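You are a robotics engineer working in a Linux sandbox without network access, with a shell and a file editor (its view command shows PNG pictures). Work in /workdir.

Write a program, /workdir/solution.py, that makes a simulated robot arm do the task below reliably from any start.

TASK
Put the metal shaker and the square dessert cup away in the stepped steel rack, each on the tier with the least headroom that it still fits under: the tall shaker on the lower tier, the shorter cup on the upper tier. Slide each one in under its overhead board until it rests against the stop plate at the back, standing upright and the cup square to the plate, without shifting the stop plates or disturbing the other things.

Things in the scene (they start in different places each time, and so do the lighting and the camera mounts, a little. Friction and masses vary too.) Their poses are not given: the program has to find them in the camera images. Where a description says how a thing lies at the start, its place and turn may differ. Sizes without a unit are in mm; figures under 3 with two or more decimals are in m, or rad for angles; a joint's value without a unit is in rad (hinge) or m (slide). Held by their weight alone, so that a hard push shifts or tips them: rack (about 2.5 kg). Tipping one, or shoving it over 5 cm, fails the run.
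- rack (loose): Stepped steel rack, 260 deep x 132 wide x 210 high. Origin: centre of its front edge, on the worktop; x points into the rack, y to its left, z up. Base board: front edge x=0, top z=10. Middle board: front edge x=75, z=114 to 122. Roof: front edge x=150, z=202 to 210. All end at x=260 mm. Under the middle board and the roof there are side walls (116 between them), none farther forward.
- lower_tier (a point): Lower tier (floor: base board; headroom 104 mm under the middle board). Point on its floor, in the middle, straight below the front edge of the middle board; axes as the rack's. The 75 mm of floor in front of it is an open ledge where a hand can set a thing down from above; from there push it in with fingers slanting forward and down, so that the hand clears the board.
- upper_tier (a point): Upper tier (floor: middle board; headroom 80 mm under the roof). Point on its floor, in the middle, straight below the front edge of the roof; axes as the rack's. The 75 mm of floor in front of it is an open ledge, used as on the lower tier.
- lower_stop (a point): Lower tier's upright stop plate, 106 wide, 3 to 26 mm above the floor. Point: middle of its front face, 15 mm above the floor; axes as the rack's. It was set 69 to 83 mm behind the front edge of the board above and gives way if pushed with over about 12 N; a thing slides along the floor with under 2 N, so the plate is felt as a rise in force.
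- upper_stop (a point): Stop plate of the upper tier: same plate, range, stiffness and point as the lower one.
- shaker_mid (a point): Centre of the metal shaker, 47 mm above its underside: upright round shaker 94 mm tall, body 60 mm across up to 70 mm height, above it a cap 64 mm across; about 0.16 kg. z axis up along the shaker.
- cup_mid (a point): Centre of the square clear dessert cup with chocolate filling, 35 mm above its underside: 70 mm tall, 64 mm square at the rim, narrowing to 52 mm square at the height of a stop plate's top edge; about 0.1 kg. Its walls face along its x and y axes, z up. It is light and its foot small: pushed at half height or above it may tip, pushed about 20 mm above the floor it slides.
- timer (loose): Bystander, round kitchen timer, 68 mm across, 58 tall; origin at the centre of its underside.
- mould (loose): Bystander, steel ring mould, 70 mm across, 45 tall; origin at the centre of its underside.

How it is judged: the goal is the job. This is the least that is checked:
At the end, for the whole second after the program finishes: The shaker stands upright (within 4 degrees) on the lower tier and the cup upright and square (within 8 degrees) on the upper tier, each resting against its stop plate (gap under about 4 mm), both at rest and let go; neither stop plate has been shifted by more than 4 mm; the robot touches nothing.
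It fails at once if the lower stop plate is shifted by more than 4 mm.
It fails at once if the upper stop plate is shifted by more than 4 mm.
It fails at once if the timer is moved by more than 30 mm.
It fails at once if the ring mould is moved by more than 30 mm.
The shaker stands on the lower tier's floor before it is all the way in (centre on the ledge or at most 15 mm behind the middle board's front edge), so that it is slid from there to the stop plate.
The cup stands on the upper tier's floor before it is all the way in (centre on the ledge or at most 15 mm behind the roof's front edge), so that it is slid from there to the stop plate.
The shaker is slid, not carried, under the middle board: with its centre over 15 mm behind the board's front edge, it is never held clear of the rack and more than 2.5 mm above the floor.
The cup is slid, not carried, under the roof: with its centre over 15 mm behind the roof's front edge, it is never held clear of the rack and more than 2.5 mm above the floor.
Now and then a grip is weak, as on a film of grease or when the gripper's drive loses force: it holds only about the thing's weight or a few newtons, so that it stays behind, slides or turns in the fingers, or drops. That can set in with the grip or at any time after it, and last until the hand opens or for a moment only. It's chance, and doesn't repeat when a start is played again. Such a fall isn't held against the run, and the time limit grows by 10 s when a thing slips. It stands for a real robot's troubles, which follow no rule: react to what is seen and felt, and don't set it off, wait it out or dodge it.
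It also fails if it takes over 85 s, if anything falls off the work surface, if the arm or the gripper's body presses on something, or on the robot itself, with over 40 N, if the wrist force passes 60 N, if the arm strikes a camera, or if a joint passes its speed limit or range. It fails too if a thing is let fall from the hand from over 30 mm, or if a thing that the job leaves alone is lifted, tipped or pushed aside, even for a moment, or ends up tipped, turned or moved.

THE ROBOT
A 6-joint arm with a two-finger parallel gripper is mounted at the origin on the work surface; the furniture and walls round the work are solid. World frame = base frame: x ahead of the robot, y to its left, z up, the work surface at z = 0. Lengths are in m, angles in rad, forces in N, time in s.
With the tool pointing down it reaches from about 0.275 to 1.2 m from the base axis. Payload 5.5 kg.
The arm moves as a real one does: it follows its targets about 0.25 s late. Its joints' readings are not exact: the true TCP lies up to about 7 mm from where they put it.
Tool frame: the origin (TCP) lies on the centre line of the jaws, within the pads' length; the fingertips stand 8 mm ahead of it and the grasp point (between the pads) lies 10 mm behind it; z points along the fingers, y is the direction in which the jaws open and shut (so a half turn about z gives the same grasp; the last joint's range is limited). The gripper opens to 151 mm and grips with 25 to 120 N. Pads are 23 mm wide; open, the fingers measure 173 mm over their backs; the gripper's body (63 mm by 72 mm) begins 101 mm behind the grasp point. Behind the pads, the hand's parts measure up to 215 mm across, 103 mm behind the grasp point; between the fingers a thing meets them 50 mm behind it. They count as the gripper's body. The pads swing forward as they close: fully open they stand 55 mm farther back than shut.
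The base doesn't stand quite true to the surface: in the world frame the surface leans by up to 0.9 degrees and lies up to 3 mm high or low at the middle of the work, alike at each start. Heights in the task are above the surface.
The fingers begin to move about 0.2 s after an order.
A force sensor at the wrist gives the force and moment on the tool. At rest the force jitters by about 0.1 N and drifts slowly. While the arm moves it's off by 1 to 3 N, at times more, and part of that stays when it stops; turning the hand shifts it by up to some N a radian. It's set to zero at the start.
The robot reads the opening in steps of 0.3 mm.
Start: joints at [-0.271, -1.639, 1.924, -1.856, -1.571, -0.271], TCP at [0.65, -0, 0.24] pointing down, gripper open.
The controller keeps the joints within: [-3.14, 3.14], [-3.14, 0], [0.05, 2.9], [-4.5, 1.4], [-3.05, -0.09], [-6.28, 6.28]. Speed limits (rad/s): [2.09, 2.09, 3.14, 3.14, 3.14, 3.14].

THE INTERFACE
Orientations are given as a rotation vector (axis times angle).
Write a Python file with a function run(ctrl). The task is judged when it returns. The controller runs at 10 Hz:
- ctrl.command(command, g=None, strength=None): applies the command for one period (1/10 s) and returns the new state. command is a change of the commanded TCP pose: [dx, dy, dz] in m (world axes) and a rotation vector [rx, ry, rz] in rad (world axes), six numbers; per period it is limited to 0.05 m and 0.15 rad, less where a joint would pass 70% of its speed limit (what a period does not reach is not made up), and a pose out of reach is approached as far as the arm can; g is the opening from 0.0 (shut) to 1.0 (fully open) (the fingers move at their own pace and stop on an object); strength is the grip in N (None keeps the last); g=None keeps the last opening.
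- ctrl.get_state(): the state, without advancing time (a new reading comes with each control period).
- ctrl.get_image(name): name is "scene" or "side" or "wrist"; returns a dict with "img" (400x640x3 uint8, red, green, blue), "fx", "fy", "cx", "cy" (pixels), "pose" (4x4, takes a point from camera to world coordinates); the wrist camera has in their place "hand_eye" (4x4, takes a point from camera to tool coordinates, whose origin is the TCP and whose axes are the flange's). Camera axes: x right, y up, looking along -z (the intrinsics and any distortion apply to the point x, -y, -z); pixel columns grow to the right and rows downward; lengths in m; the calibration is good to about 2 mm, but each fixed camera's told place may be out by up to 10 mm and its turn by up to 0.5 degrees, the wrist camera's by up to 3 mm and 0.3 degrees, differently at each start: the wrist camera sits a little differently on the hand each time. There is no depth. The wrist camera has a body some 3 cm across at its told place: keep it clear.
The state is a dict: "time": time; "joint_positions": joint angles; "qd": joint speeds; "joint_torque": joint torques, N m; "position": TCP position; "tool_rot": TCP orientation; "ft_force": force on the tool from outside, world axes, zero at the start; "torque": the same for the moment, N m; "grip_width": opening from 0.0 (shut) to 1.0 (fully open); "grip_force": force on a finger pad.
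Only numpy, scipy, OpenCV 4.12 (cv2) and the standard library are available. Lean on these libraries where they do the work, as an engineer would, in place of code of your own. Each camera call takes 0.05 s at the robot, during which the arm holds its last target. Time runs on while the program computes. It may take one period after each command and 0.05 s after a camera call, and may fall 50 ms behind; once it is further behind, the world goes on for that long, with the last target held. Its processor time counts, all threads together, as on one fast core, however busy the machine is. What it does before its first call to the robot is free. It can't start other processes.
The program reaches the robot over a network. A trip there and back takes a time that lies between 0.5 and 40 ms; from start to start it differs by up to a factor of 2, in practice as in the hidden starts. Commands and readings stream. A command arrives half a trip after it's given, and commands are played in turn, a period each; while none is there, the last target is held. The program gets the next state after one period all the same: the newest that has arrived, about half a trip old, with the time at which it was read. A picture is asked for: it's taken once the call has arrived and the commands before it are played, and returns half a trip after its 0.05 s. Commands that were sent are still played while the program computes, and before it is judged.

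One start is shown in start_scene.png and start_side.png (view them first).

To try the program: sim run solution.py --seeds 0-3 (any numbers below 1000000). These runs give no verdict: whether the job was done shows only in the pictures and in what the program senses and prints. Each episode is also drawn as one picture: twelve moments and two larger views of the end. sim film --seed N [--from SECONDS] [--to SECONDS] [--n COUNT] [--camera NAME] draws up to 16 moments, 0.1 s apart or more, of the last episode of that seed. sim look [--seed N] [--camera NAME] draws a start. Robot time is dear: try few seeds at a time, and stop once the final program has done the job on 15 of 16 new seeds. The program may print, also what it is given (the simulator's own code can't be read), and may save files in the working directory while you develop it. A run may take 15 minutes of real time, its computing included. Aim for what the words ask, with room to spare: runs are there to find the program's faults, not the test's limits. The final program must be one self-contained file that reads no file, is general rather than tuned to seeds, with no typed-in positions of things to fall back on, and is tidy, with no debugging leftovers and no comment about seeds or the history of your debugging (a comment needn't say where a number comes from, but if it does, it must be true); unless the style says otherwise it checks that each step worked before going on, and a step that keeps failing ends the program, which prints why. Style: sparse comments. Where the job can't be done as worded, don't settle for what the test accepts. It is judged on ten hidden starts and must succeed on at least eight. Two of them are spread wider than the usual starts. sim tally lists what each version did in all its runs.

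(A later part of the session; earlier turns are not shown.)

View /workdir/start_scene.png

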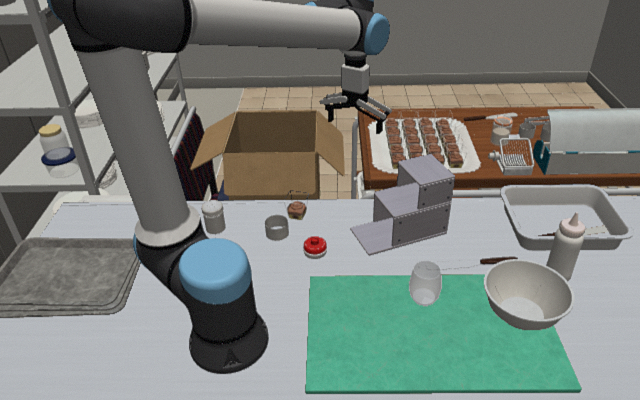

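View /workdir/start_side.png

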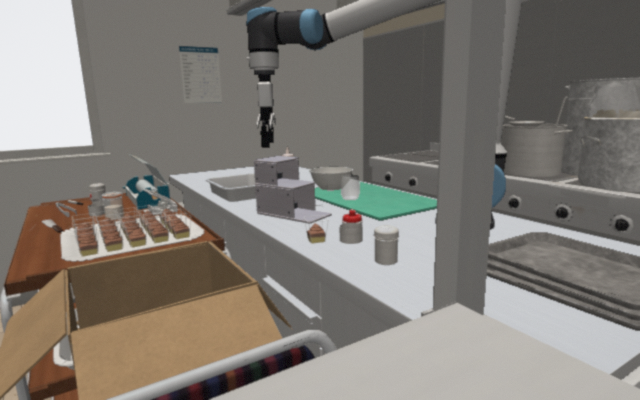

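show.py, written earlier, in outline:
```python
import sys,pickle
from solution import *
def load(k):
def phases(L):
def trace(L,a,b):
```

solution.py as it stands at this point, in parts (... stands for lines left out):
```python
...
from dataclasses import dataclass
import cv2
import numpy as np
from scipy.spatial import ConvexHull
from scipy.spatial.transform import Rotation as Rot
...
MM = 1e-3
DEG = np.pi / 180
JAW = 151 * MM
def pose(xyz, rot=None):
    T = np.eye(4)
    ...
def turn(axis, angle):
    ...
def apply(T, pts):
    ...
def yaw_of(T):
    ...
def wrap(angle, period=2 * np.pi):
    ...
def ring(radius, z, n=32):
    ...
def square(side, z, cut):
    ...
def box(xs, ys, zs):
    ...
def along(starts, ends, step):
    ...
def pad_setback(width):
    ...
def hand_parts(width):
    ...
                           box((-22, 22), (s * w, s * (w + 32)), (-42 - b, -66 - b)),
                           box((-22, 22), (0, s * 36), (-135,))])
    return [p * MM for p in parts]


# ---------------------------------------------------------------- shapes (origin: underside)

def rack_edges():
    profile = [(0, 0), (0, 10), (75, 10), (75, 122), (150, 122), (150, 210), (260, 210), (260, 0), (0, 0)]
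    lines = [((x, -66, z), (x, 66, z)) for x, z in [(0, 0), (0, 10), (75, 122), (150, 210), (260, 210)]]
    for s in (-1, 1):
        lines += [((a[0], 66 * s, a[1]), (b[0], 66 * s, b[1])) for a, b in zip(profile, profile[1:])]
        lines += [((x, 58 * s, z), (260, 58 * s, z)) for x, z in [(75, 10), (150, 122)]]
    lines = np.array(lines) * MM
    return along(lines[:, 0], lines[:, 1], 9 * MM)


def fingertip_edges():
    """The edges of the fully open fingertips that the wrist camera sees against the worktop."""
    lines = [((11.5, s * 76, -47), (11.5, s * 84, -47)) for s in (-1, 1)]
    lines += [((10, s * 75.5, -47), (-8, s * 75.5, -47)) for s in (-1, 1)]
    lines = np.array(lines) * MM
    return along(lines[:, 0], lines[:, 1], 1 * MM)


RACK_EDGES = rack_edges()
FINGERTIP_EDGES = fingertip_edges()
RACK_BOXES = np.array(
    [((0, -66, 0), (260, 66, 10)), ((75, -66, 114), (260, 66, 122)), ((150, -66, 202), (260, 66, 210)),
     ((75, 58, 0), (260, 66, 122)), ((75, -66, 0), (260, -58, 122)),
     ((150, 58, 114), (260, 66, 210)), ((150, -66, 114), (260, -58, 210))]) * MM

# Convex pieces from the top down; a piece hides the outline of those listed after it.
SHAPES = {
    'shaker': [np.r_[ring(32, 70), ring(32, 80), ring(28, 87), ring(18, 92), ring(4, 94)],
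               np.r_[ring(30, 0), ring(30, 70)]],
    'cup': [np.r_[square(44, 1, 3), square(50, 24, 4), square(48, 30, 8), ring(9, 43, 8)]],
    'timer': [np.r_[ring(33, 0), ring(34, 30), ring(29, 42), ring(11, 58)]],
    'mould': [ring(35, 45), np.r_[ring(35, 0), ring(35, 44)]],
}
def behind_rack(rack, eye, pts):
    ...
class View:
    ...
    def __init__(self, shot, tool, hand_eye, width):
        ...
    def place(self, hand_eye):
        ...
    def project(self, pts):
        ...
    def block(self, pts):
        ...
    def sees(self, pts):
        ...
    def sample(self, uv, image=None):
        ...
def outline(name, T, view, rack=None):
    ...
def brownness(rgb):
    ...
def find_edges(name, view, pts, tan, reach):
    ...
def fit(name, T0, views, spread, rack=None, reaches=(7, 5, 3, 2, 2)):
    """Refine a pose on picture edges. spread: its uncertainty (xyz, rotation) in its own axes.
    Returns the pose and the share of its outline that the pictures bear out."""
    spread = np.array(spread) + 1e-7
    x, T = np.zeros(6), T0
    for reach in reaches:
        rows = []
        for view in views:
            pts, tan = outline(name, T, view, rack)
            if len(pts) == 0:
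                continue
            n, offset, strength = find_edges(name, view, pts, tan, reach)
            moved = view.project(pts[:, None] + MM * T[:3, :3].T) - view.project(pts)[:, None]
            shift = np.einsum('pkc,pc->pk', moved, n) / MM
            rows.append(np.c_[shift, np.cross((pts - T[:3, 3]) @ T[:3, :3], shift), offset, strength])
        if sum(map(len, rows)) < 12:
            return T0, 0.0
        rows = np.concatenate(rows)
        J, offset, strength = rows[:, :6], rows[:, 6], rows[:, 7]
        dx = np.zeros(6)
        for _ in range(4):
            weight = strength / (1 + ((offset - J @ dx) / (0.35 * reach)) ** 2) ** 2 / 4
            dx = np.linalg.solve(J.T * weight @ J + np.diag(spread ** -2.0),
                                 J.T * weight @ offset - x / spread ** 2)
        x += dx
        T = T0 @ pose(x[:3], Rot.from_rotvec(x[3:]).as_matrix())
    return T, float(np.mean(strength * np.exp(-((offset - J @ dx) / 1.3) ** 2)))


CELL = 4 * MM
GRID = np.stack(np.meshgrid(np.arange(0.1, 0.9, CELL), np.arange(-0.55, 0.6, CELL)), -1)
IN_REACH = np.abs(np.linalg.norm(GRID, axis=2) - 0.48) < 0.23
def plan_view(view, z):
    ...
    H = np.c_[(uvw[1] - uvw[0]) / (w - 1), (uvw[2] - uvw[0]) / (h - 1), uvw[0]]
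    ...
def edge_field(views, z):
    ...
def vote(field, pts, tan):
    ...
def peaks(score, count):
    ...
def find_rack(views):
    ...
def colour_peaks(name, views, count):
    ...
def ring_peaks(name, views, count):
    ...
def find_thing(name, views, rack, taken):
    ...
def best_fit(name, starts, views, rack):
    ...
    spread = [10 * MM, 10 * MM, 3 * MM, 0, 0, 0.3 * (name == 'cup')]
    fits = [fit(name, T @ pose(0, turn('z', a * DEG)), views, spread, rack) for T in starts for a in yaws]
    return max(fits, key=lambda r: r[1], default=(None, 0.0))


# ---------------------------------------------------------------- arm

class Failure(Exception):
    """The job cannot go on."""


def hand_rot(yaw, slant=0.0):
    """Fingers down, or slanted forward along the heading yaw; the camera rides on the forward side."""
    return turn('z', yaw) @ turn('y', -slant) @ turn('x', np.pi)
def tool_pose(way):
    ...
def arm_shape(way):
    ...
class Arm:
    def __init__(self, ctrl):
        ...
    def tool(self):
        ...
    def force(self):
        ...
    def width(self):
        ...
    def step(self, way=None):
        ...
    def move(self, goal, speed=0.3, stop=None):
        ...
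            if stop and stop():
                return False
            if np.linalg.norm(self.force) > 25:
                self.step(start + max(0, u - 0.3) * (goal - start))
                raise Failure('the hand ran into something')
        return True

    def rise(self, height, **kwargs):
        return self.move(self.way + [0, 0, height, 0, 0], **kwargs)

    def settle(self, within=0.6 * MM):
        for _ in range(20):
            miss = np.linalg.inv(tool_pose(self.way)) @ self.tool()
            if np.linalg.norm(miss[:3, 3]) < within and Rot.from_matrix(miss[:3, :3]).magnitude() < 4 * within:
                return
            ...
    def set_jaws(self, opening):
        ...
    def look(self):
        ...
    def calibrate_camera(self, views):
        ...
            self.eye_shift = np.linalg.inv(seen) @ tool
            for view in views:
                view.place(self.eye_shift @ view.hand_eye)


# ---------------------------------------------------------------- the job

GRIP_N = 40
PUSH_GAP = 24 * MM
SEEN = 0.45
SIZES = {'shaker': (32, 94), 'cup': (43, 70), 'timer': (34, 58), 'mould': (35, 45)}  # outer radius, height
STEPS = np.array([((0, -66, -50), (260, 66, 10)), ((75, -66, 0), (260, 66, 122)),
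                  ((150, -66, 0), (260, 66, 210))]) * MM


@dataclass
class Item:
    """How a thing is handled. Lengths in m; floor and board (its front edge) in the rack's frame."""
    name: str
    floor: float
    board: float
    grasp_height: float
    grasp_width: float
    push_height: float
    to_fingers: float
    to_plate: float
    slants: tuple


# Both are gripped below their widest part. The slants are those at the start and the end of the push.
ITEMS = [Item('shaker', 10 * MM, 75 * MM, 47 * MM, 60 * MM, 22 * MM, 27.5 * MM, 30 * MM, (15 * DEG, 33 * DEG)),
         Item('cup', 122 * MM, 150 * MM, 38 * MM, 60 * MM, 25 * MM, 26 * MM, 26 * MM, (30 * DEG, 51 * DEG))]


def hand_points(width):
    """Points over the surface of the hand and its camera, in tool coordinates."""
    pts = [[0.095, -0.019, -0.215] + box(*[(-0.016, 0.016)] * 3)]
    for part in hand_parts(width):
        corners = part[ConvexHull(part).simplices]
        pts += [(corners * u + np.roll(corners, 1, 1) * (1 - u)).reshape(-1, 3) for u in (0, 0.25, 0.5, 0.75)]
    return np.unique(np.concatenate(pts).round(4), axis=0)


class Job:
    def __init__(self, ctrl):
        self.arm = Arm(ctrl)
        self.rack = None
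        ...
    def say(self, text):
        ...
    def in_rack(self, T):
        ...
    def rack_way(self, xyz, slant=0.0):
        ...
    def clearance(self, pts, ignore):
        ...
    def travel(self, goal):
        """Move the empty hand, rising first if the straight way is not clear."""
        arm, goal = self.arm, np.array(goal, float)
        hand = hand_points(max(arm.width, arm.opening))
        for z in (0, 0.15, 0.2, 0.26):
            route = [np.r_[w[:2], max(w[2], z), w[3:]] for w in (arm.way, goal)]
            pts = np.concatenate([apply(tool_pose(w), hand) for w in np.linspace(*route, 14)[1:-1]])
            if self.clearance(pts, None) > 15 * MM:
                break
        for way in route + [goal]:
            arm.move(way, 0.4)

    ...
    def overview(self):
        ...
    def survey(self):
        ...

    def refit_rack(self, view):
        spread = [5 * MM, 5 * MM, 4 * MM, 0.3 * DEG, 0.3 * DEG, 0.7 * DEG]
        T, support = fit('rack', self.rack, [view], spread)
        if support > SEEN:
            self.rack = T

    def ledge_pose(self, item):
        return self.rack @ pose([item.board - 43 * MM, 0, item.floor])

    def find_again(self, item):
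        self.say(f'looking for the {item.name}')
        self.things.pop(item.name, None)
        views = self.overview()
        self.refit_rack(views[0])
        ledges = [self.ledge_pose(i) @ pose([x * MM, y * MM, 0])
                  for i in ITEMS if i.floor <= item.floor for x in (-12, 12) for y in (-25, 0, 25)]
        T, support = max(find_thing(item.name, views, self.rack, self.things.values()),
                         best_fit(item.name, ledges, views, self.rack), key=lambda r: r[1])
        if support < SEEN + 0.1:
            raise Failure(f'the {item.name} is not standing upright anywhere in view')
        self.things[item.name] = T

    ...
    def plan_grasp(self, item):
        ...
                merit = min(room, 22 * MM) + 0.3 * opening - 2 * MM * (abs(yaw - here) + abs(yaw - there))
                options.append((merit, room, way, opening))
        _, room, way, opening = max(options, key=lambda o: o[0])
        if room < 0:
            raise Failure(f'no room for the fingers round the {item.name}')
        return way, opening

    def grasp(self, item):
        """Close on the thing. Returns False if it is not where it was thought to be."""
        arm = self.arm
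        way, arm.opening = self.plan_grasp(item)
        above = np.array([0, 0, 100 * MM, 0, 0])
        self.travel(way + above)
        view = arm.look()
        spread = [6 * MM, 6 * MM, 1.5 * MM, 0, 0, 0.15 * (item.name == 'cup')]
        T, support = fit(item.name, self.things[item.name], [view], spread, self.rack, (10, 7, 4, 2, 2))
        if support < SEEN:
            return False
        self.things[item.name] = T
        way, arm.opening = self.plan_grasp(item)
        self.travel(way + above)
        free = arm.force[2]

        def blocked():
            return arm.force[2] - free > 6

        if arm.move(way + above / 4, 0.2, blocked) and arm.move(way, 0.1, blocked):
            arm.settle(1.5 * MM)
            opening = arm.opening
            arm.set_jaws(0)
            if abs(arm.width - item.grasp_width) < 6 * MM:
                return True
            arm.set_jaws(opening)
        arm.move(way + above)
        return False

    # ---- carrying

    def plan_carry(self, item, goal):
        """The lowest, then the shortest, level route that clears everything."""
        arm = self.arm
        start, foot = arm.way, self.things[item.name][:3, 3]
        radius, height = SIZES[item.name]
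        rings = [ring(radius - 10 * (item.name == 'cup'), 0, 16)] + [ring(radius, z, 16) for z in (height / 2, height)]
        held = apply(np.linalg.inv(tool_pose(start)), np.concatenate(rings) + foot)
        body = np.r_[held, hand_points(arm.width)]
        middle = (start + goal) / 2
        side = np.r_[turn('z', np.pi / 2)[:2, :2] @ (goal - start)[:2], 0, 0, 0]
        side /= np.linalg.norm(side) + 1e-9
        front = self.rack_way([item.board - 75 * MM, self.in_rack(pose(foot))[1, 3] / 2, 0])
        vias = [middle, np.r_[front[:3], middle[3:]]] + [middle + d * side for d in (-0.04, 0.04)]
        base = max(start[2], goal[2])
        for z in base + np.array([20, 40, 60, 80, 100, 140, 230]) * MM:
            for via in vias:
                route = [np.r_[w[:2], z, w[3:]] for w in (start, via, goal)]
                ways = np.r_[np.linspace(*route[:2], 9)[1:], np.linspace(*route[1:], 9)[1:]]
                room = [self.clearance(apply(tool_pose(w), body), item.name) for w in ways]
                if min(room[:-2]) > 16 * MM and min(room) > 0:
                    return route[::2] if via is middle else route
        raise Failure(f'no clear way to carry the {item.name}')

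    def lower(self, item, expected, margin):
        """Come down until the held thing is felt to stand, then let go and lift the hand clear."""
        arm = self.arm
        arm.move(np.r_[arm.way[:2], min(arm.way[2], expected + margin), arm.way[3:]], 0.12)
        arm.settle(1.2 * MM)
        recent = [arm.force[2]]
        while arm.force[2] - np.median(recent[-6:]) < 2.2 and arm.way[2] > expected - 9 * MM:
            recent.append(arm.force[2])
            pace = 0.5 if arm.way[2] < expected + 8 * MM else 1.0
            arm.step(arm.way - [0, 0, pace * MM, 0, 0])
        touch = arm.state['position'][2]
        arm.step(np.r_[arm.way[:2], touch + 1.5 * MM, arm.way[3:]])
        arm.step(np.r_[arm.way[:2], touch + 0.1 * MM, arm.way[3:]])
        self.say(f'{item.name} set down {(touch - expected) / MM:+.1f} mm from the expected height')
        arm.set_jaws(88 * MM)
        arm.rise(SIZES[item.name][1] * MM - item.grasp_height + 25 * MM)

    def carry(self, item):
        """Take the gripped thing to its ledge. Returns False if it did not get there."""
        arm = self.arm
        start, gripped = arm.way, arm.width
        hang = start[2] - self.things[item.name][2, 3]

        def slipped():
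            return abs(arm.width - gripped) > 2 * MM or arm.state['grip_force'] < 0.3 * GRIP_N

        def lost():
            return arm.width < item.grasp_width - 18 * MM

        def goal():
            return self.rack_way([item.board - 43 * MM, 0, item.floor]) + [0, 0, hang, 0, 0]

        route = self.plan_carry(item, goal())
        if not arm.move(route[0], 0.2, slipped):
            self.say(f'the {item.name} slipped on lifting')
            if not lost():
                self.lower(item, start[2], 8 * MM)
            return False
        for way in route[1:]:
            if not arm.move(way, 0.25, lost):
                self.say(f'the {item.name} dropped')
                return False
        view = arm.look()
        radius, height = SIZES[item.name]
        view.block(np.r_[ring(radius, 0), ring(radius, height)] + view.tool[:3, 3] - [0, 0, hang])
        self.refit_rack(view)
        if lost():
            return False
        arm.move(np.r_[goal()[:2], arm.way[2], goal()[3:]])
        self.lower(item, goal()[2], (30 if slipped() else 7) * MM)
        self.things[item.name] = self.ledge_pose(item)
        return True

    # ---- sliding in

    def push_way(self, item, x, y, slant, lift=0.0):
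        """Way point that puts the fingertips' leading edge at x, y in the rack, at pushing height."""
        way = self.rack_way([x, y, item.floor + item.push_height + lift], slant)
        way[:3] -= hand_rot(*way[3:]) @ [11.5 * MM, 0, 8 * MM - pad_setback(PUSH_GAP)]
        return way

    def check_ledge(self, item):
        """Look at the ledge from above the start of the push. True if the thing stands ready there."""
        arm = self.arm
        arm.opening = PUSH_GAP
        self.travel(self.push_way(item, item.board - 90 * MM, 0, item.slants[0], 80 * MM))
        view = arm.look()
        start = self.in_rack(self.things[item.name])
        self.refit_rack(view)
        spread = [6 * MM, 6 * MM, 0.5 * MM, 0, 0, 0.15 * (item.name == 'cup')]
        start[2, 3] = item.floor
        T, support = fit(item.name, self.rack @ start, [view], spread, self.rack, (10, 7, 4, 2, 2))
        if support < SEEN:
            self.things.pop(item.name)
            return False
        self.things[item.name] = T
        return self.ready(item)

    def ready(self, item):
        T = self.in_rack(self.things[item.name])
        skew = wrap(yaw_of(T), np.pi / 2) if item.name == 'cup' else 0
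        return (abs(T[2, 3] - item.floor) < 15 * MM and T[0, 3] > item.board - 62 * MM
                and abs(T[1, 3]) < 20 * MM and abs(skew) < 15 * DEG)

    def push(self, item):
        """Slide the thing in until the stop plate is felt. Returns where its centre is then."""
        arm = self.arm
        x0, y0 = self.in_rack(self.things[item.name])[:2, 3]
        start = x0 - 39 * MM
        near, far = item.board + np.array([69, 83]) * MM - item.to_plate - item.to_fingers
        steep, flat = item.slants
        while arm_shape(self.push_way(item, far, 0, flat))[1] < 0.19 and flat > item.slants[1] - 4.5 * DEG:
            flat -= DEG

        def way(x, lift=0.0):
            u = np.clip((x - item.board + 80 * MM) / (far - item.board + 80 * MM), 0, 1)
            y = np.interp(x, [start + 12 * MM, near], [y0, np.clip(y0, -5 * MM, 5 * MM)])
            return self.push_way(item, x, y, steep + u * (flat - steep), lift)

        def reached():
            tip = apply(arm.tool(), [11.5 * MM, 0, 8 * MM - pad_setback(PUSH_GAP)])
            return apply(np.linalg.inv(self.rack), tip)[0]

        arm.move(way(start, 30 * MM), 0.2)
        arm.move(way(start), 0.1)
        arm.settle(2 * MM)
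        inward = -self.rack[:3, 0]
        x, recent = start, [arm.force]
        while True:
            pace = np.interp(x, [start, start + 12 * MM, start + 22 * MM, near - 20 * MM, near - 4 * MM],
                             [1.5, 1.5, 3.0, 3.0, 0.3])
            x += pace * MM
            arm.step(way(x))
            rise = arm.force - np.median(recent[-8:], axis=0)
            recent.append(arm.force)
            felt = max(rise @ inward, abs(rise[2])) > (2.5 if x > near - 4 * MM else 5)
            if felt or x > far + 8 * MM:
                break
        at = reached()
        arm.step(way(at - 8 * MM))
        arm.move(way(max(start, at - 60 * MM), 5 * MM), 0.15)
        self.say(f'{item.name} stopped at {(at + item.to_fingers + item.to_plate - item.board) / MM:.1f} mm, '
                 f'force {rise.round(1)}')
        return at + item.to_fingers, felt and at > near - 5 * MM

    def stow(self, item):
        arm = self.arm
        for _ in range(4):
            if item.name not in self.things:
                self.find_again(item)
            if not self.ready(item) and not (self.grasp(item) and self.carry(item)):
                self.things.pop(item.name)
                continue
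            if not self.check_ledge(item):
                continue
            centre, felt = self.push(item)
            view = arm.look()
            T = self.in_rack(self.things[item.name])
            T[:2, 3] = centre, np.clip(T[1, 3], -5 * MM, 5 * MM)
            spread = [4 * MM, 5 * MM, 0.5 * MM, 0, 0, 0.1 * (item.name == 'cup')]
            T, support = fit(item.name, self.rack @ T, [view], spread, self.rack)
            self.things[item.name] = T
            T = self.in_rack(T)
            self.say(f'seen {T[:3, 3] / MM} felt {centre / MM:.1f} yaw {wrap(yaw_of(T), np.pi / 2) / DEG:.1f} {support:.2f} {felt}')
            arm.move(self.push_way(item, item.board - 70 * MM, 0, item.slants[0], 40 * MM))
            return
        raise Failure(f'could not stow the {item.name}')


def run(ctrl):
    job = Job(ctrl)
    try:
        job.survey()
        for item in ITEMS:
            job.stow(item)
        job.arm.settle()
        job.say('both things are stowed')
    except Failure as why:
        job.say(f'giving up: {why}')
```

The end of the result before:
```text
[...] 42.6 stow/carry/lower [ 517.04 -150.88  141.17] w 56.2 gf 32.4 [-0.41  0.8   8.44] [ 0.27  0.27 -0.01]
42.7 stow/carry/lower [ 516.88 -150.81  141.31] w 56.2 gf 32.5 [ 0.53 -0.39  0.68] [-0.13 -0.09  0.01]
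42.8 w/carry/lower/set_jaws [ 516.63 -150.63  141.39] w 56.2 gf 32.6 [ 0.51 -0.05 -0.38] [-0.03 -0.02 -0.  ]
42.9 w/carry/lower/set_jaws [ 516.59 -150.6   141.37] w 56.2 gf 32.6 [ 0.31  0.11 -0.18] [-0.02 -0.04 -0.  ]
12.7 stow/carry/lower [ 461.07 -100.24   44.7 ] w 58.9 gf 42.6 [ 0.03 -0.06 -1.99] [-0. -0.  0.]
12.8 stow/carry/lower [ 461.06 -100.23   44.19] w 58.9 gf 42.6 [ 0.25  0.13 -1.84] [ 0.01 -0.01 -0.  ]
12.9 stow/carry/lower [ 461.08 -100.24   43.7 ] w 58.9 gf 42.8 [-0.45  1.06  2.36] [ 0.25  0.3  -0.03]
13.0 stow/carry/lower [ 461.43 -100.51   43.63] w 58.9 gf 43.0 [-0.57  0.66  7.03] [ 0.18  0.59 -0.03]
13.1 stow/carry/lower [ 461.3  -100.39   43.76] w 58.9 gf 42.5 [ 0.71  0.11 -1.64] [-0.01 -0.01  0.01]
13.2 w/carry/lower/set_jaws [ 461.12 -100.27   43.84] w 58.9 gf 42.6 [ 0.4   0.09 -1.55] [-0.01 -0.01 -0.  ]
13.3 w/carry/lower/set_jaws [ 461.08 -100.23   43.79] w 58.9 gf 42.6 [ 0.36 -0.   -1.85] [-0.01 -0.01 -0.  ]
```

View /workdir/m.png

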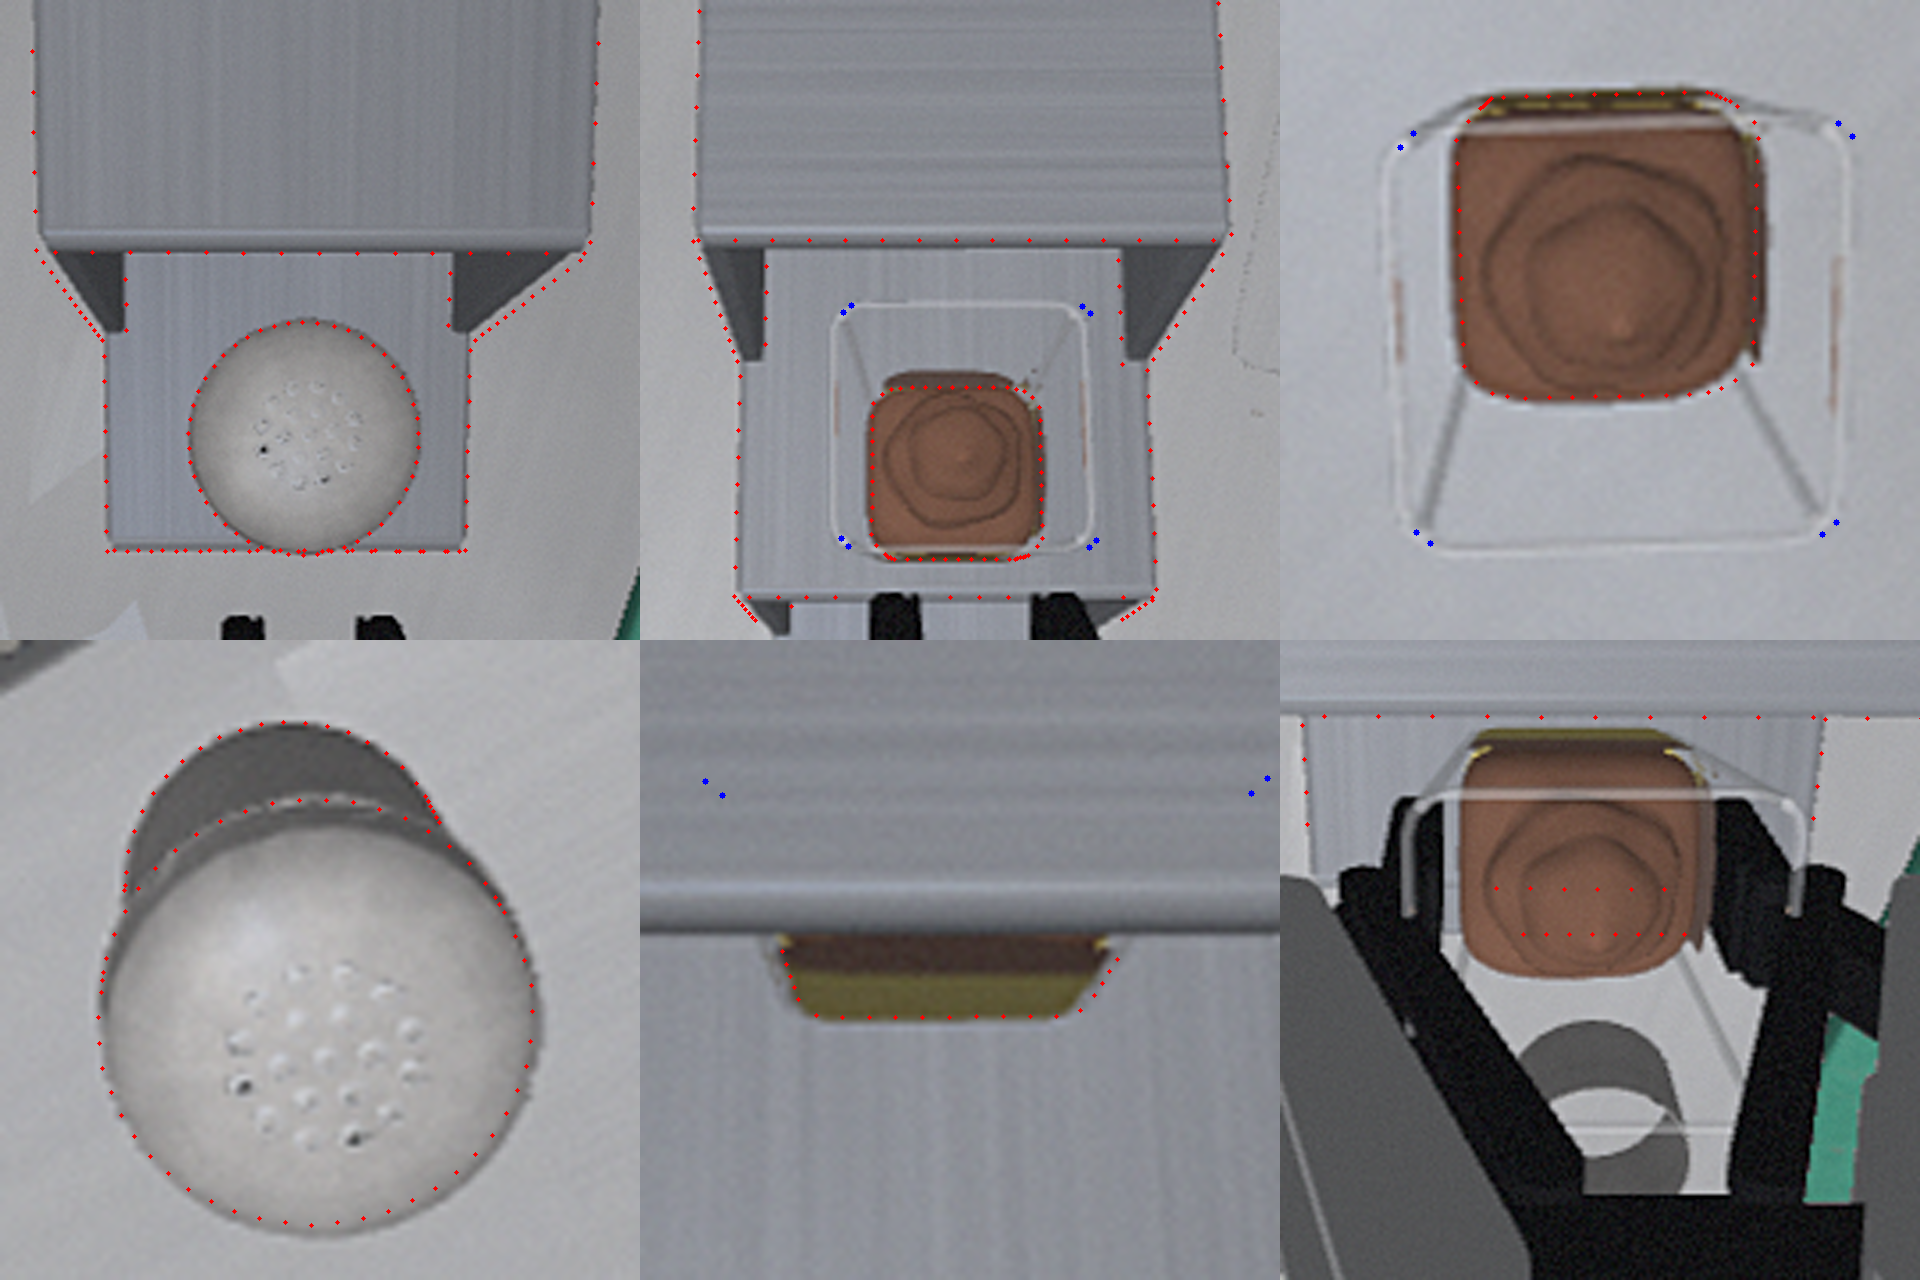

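```bash
cd /workdir; python3 - <<'E'
s=open('solution.py').read()
def rep(a,b):
    global s
    assert s.count(a)==1,a
    s=s.replace(a,b)
def between(a,b,new):
    global s
    i=s.index(a); j=s.index(b,i) if b else len(s)
    s=s[:i]+new+s[j:]
between('def rack_edges','def fingertip_edges','''def rack_edges():
    """The boards' edges are rounded and the walls stand a little back from the boards' fronts."""
    tops = [(0, 79, 9), (75, 154, 121), (150, 260, 209)]
    lines = [((x, -64, z), (x, 64, z)) for x, z in [(0, 5), (75, 118), (150, 206), (259.5, 209)]]
    for s in (-1, 1):
        y = 65.6 * s
        lines += [((x0 + 2, y, z), (x1, y, z)) for x0, x1, z in tops]
        lines += [((x, y, z0), (x, y, z1)) for x, z0, z1 in [(79, 10, 114), (154, 122, 202), (259.5, 0, 208)]]
        lines += [((x, 58 * s, z), (260, 58 * s, z)) for x, z in [(79, 10), (154, 122)]]
        lines += [((2, y, 1), (260, y, 1))]
    lines = np.array(lines) * MM
    return along(lines[:, 0], lines[:, 1], 7 * MM)


''')
between('RACK_BOXES =','# Convex pieces','''RACK_BOXES = np.array(
    [((0, -65, 2), (259, 65, 9)), ((75, -65, 115), (259, 65, 121)), ((150, -65, 203), (259, 65, 209)),
     ((79, 58, 2), (259, 65, 121)), ((79, -65, 2), (259, -58, 121)),
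     ((154, 58, 115), (259, 65, 209)), ((154, -65, 115), (259, -58, 209))]) * MM

''')
rep("ring(32, 70), ring(32, 80), ring(28, 87), ring(18, 92), ring(4, 94)","ring(32, 70), ring(32, 83), ring(28, 89), ring(18, 93), ring(4, 94)")
rep("square(44, 1, 3), square(50, 24, 4), square(48, 30, 8), ring(9, 43, 8)","square(43.5, 1, 3), square(51, 26, 5), square(50, 30, 8), ring(9, 43, 8)")
rep("# Convex pieces from the top down; a piece hides the outline of those listed after it.","# Convex pieces from the top down, each hiding those after it. Of the clear cup, only the filling.")
rep("GRIP_N = 40","GRIP_N = 30")
rep('''    def rise(self, height, **kwargs):
        return self.move(self.way + [0, 0, height, 0, 0], **kwargs)
''','''    def rise(self, height):
        self.move(self.way + height * UP)
''')
rep('''class Failure(Exception):''','''GRIP_N = 30
UP = np.array([0, 0, 1.0, 0, 0])


class Failure(Exception):''')
rep("GRIP_N = 30\nPUSH_GAP","PUSH_GAP")
between('@dataclass','def hand_points','''@dataclass
class Item:
    """How a thing is handled. floor and board (its front edge) are in the rack's frame."""
    name: str
    floor: float
    board: float
    body: np.ndarray
    grasp_height: float  # low enough that the pads hold it below its widest part
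    grasp_width: float
    push_height: float
    to_fingers: float  # from its centre to where the fingertips touch it
    to_plate: float
    slants: tuple  # of the fingers, at the start and the end of the push


ITEMS = [
    Item('shaker', floor=10 * MM, board=75 * MM, body=np.concatenate([ring(32, z, 16) for z in (0, 45, 94)]),
         grasp_height=47 * MM, grasp_width=60 * MM, push_height=22 * MM,
         to_fingers=27.5 * MM, to_plate=30 * MM, slants=(15 * DEG, 33 * DEG)),
    Item('cup', floor=122 * MM, board=150 * MM, body=np.r_[square(45, 0, 2), square(55, 35, 2), square(64, 70, 2)],
         grasp_height=38 * MM, grasp_width=58 * MM, push_height=25 * MM,
         to_fingers=26 * MM, to_plate=26 * MM, slants=(30 * DEG, 51 * DEG)),
]


''')
rep("hand = hand_points(max(arm.width, arm.opening))","hand = np.r_[hand_points(arm.width), hand_points(arm.opening)]")
rep("for z in (0, 0.15, 0.2, 0.26):","for z in (0, 0.15, 0.2, 0.25, 0.28):")
between("    def ledge_pose","    def find_again",'''    def ledge_pose(self, item, before_board=43 * MM):
        return self.rack @ pose([item.board - before_board, 0, item.floor])

''')
rep("        self.things.pop(item.name, None)\n        views","        views")
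between("    def grasp(self","def run(ctrl)",'''    def grasp(self, item):
        """Close on the thing. Returns False if it is not where it was thought to be."""
        arm = self.arm
        way, arm.opening = self.plan_grasp(item)
        self.travel(way + 100 * MM * UP)
        view = arm.look()
        spread = [6 * MM, 6 * MM, 2 * MM, 0, 0, 0.15 * (item.name == 'cup')]
        T, support = fit(item.name, self.things[item.name], [view], spread, self.rack, (10, 7, 4, 2, 2))
        if support < SEEN:
            return False
        self.things[item.name] = T
        way, opening = self.plan_grasp(item)
        arm.opening = opening
        self.travel(way + 100 * MM * UP)
        free = arm.force[2]

        def blocked():
            return arm.force[2] - free > 7

        if arm.move(way + 25 * MM * UP, 0.2, blocked) and arm.move(way, 0.1, blocked):
            arm.settle(1.5 * MM)
            arm.set_jaws(0)
            if abs(arm.width - item.grasp_width) < 7 * MM:
                return True
            arm.set_jaws(opening)
        arm.move(way + 100 * MM * UP)
        return False

    # ---- carrying; `held` is the thing's pose in tool coordinates

    def way_holding(self, T, held):
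        """Way point, square to the rack, that stands the held thing at T."""
        way = self.rack_way([0, 0, 0])
        way[:3] = T[:3, 3] - hand_rot(*way[3:]) @ held[:3, 3]
        return way

    def plan_carry(self, item, held):
        """The lowest clear route to the rack's front, then up to just above the item's ledge."""
        start = self.arm.way
        body = np.r_[apply(held, item.body), hand_points(self.arm.width)]
        goal = self.way_holding(self.ledge_pose(item, 48 * MM), held)
        climb = []
        if goal[2] - start[2] > 60 * MM:
            front = self.way_holding(self.ledge_pose(ITEMS[0], 55 * MM), held)
            climb = [np.r_[w[:2], goal[2] + 20 * MM, w[3:]] for w in (front, goal)]
            goal = front
        middle = (start + goal) / 2
        side = np.r_[turn('z', np.pi / 2)[:2, :2] @ (goal - start)[:2], 0, 0, 0]
        side /= np.linalg.norm(side) + 1e-9
        corner = self.rack_way([-10 * MM, self.in_rack(pose(start[:3]))[1, 3] / 2, 0])
        vias = [middle, np.r_[corner[:3], middle[3:]]] + [middle + d * side for d in (-0.04, 0.04)]
        for lift in np.array([15, 40, 60, 75, 100, 135, 225]) * MM:
            for via in vias:
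                route = [np.r_[w[:2], max(start[2], goal[2]) + lift, w[3:]] for w in (start, via, goal)]
                ways = np.r_[np.linspace(*route[:2], 9)[1:], np.linspace(*route[1:], 9)[1:]]
                if all(self.clearance(apply(tool_pose(w), body), item.name) > 13 * MM for w in ways):
                    return (route[::2] if via is middle else route) + climb
        raise Failure(f'no clear way to carry the {item.name}')

    def dropped(self, item):
        return self.arm.width < item.grasp_width - 16 * MM

    def see_held(self, item, view, held):
        """How the thing hangs in the fingers now, or None if it is not seen there."""
        spread = [4 * MM, 1.5 * MM, 6 * MM, 0, 0, 0]
        starts = [view.tool @ held @ pose([0, 0, z * MM]) for z in (0, 14, -14, -28)]
        T, support = max((fit(item.name, T, [view], spread, None, (12, 8, 4, 2, 2)) for T in starts),
                         key=lambda r: r[1])
        return np.linalg.inv(view.tool) @ T if support > SEEN else None

    def set_down(self, item, way, margin):
        """Come down, the last margin by feel, until the thing stands; let go and lift the hand clear."""
        arm = self.arm
        arm.move(np.r_[way[:2], arm.way[2], way[3:]])
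        if not arm.move(np.r_[way[:2], min(arm.way[2], way[2] + margin), way[3:]], 0.12, lambda: self.dropped(item)):
            return False
        arm.settle(1.2 * MM)
        recent = [arm.force[2]]
        while arm.force[2] - np.median(recent[-6:]) < 2.5 and not self.dropped(item):
            if arm.way[2] < way[2] - 25 * MM:
                raise Failure(f'nothing felt under the {item.name}')
            recent.append(arm.force[2])
            arm.step(arm.way - (0.55 if arm.way[2] < way[2] + 8 * MM else 0.9) * MM * UP)
        touch = arm.state['position'][2]
        for z in (touch + 1.5 * MM, touch):
            arm.step(np.r_[way[:2], z, way[3:]])
        if self.dropped(item):
            return False
        self.say(f'{item.name} set down, {(touch - way[2]) / MM:+.1f} mm from the expected height')
        arm.set_jaws(86 * MM)
        arm.rise(SIZES[item.name][1] * MM - item.grasp_height + 40 * MM)
        return True

    def room_below(self, item, held):
        """Pose of the held thing on the worktop or ledge straight below, if there is room for it there."""
        T = tool_pose(self.arm.way) @ held
        x, y, z = self.in_rack(T)[:3, 3]
        floors = [i.floor for i in ITEMS if 15 * MM < x - i.board + 75 * MM < 37 * MM and abs(y) < 35 * MM]
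        T[2, 3] -= z - max(floors, default=0)
        body = np.r_[item.body, apply(np.linalg.inv(held), hand_points(86 * MM))]
        if self.clearance(apply(T, body + [0, 0, 7 * MM]), item.name) > 6 * MM:
            return T
        return None

    def carry(self, item):
        """Take the gripped thing to its ledge, or put it down sooner if the grip fails.
        Returns where it now stands, or None if it fell."""
        arm = self.arm
        held = pose([0, 0, arm.way[2] - self.things[item.name][2, 3]], turn('x', np.pi))
        gripped, slipping = arm.width, False

        def grip_fails():
            weak = abs(arm.width - gripped) > 2 * MM or arm.state['grip_force'] < 0.3 * GRIP_N
            return self.dropped(item) or (weak and not slipping)

        route = self.plan_carry(item, held)
        while route:
            if arm.move(route[0], 0.25, grip_fails):
                route.pop(0)
                continue
            slipping = True
            self.say(f'the grip on the {item.name} is failing')
            seen = self.see_held(item, arm.look(), held)
            if self.dropped(item) or (seen is None and arm.state['grip_force'] < 0.1):
                return None
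            sag = 0 if seen is None else seen[2, 3] - held[2, 3]
            held = held if seen is None else seen
            spot = self.room_below(item, held)
            if spot is not None:
                way = arm.way + (spot[2, 3] - (tool_pose(arm.way) @ held)[2, 3]) * UP
                return spot if self.set_down(item, way, (35 if seen is None else 12) * MM) else None
            route = [w + max(sag, 0) * UP for w in [arm.way] + route]

        view = arm.look()
        seen = self.see_held(item, view, held)
        slipping |= grip_fails()
        if self.dropped(item) or (seen is None and arm.state['grip_force'] < 0.1):
            return None
        if seen is not None:
            self.say(f'held {(seen - held)[:3, 3] / MM}')
        if seen is not None and slipping:
            held = seen
        view.block(apply(view.tool @ held, item.body))
        self.refit_rack(view)
        spot = self.ledge_pose(item)
        return spot if self.set_down(item, self.way_holding(spot, held), (20 if slipping else 6) * MM) else None

    # ---- sliding in

    def push_way(self, item, x, y, slant, lift=0.0):
        """Way point that puts the fingertips' leading edge at x, y in the rack, at pushing height."""
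        way = self.rack_way([x, y, item.floor + item.push_height + lift], slant)
        way[:3] -= hand_rot(*way[3:]) @ PUSH_EDGE
        return way

    def flattest_way(self, item, x, slant, least, lift=0.0):
        """As push_way, with the slant cut back if the arm would fold onto itself."""
        while slant > least and arm_shape(self.push_way(item, x, 0, slant, lift))[1] < 0.19:
            slant -= 0.5 * DEG
        return self.push_way(item, x, 0, slant, lift)

    def see_on_tier(self, item, expected):
        """Refit the rack, and the thing near where it is expected in the rack. True if it is seen."""
        view = self.arm.look()
        self.refit_rack(view)
        expected[2, 3] = item.floor
        spread = [6 * MM, 6 * MM, 0.5 * MM, 0, 0, 0.15 * (item.name == 'cup')]
        T, support = fit(item.name, self.rack @ expected, [view], spread, self.rack, (10, 7, 4, 2, 2))
        self.things[item.name] = T if support > SEEN else self.rack @ expected
        return support > SEEN

    def skew(self, item):
        return abs(wrap(yaw_of(self.in_rack(self.things[item.name])), np.pi / 2)) * (item.name == 'cup')

    def on_ledge(self, item):
        x, y, z = self.in_rack(self.things[item.name])[:3, 3]
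        return (abs(z - item.floor) < 15 * MM and x > item.board - 62 * MM and abs(y) < 20 * MM
                and self.skew(item) < 15 * DEG)

    def bring_to_ledge(self, item):
        for _ in range(5):
            if item.name not in self.things:
                self.find_again(item)
            if not self.on_ledge(item):
                spot = self.carry(item) if self.grasp(item) else None
                if spot is None:
                    self.say(f'lost the {item.name}')
                    del self.things[item.name]
                    continue
                self.things[item.name] = spot
            if self.on_ledge(item):
                self.arm.opening = PUSH_GAP
                self.travel(self.push_way(item, item.board - 90 * MM, 0, item.slants[0], 95 * MM))
                if not self.see_on_tier(item, self.in_rack(self.things[item.name])):
                    del self.things[item.name]
                elif self.on_ledge(item):
                    return
        raise Failure(f'could not get the {item.name} onto its ledge')

    def push(self, item):
        """Slide the thing in until it is felt to stop, then back off.
        Returns its pose in the rack, and whether it was the stop plate that was felt."""
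        arm = self.arm
        T = self.in_rack(self.things[item.name])
        x0, y0 = T[:2, 3]
        y1 = np.clip(y0, -5 * MM, 5 * MM)
        start = min(x0 - 39 * MM, item.board - 45 * MM)
        near, far = item.board + PLATE_RANGE - item.to_plate - item.to_fingers
        meet = x0 - item.to_fingers
        creep = max(near, meet) - 4 * MM
        steep, flat = item.slants
        flat = self.flattest_way(item, far, flat, flat - 4 * DEG)[4]

        def way(x, lift=0.0):
            slant = np.interp(x, [item.board - 80 * MM, far], [steep, flat])
            return self.push_way(item, x, np.interp(x, [meet, max(near, meet + 1 * MM)], [y0, y1]), slant, lift)

        arm.move(way(start, 30 * MM), 0.2)
        arm.move(way(start), 0.1)
        arm.settle(2 * MM)
        x, recent, stopped = start, [np.r_[arm.force, arm.state['torque']]], False
        while not stopped and x < far + 9 * MM:
            x += min(np.interp(x - creep, [-16 * MM, 0], [3.0, 0.4]),
                     np.interp(abs(x - meet), [3 * MM, 12 * MM], [1.5, 3.0]), 0.75 * len(recent)) * MM
            arm.step(way(x))
            recent.append(np.r_[arm.force, arm.state['torque']])
            force, torque = (recent[-1] - np.median(recent[-9:-1], axis=0)).reshape(2, 3) @ self.rack[:3, :3]
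            stopped = max(-force[0], abs(force[2])) > (2.5 if x > creep else 5)
        reached = apply(self.in_rack(arm.tool()), PUSH_EDGE)[0]
        arm.step(way(reached - 8 * MM))
        arm.move(way(min(reached - 10 * MM, item.board - 25 * MM), 4 * MM), 0.15)
        T[:2, 3] = reached + item.to_fingers, y1
        self.say(f'{item.name} pushed to {(T[0, 3] + item.to_plate - item.board) / MM:.1f} mm behind the edge {force} {torque}')
        return T, stopped and torque[1] > 0.2 and -force[0] > abs(force[2]) and reached > near - 5 * MM

    def slide_in(self, item):
        """Push until the plate is felt and either the camera or a second push confirms the place."""
        last = np.inf
        for _ in range(3):
            T, felt = self.push(item)
            depth = T[0, 3]
            steep, flat = item.slants
            self.arm.move(self.flattest_way(item, item.board - 55 * MM, flat - 4 * DEG, steep, 8 * MM))
            seen = self.see_on_tier(item, T)
            gap = depth - self.in_rack(self.things[item.name])[0, 3]
            self.say(f'seen {seen} gap {gap / MM:.1f} skew {self.skew(item) / DEG:.1f} felt {felt}')
            confirmed = (seen and gap < 3 * MM) or abs(depth - last) < 1.5 * MM
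            if felt and confirmed and self.skew(item) < 5 * DEG:
                self.arm.move(self.push_way(item, item.board - 55 * MM, 0, steep, 50 * MM))
                self.say(f'the {item.name} is against its stop plate')
                return
            last = depth
        raise Failure(f'the {item.name} does not come to rest against its stop plate')


''')
rep("            job.stow(item)\n","            job.bring_to_ledge(item)\n            job.slide_in(item)\n")
rep("SEEN = 0.45\n","PUSH_EDGE = np.array([11.5 * MM, 0, 8 * MM - pad_setback(PUSH_GAP)])\nPLATE_RANGE = np.array([69, 83]) * MM\nSEEN = 0.45  # least share of an outline that the pictures must bear out\n")
rep("if sum(map(len, rows)) < 12:","if sum(map(len, rows)) < 8:")
open('solution.py','w').write(s)
E
cat > t7.py <<'E'
from show import *
L=load('40555')
for n,T0,T,s,vs,rack,who in L['fits']:
    if s>.6 and n!='fingertips':
        sp=[5*MM,5*MM,4*MM]+([.005,.005,.012] if n=='rack' else [0,0,.1*(n=='cup')])
        T2,s2=fit(n,T,[L['V'][i] for i in vs],sp,rack)
        print(n,who,vs,T[:3,3]/MM,round(s,2),'->',T2[:3,3]/MM,round(s2,2))
for i,n,h in((4,'shaker',31),(8,'cup',22)):
    v=L['V'][i]
    for z in (0,14,-14,-28):
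        T,s=fit(n,v.tool@pose([0,0,h*MM],turn('x',np.pi))@pose([0,0,z*MM]),[v],[4*MM,1.5*MM,6*MM,0,0,0],None,(12,8,4,2,2)); print(n,(np.linalg.inv(v.tool)@T)[:3,3]/MM,round(s,2),len(outline(n,T,v)[0]))
E
python3 t7.py
```

```text
rack <genexpr> [0, 1, 2] [437.65 -78.99   1.45] 0.78 -> [437.04 -78.8    4.01] 0.75
rack <genexpr> [0, 1, 2] [437.15 -79.62   0.13] 0.79 -> [434.14 -75.93   4.78] 0.73
timer best_fit [1, 2] [367.84 138.28   1.8 ] 0.84 -> [366.78 137.49   3.36] 0.84
cup best_fit [1, 2] [358.76 271.42   0.54] 0.67 -> [357.13 271.1   -0.7 ] 0.66
cup best_fit [1, 2] [358.5  271.67   0.25] 0.7 -> [356.98 271.22  -1.05] 0.66
mould best_fit [1, 2] [359.87 -41.38   1.13] 0.95 -> [358.6  -42.06   2.14] 0.96
shaker best_fit [1, 2] [535.16 143.36   2.19] 0.77 -> [533.94 141.97   4.29] 0.87
shaker grasp [3] [536.07 142.15   2.24] 0.77 -> [536.31 141.69   4.13] 0.87
rack refit_rack [4] [437.7 -78.6   2.5] 0.64 -> [437.05 -77.3    4.37] 0.87
rack refit_rack [5] [437.3  -76.67   3.69] 0.67 -> [437.47 -76.6    6.35] 0.9
shaker check_ledge [5] [461.82 -99.86  13.65] 0.7 -> [ 461.91 -100.08   14.88] 0.96
cup grasp [7] [361.18 269.41   0.26] 0.7 -> [361.52 268.94  -0.07] 0.75
rack refit_rack [8] [437.94 -77.55   2.98] 0.92 -> [437.99 -77.51   4.87] 0.95
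rack refit_rack [9] [438.7  -77.19   3.88] 0.69 -> [437.38 -76.21   6.49] 0.93
cup check_ledge [9] [ 517.32 -153.09  125.62] 0.68 -> [ 517.32 -152.46  124.72] 0.66
cup stow [10] [ 590.78 -221.06  125.36] 0.77 -> [ 590.83 -220.77  125.2 ] 0.77
shaker [ 0.59  0.12 31.22] 0.46 39
shaker [-0.38  0.52 15.83] 0.47 31
shaker [-0.25  0.21 43.35] 0.25 44
shaker [-2.58 -0.09 56.8 ] 0.24 46
cup [-0.45 -0.03 22.07] 0.64 37
cup [ 3.26 -0.02 10.31] 0.56 27
cup [-3.91  0.57 33.08] 0.48 39
cup [-7.24  0.69 44.23] 0.46 41
```

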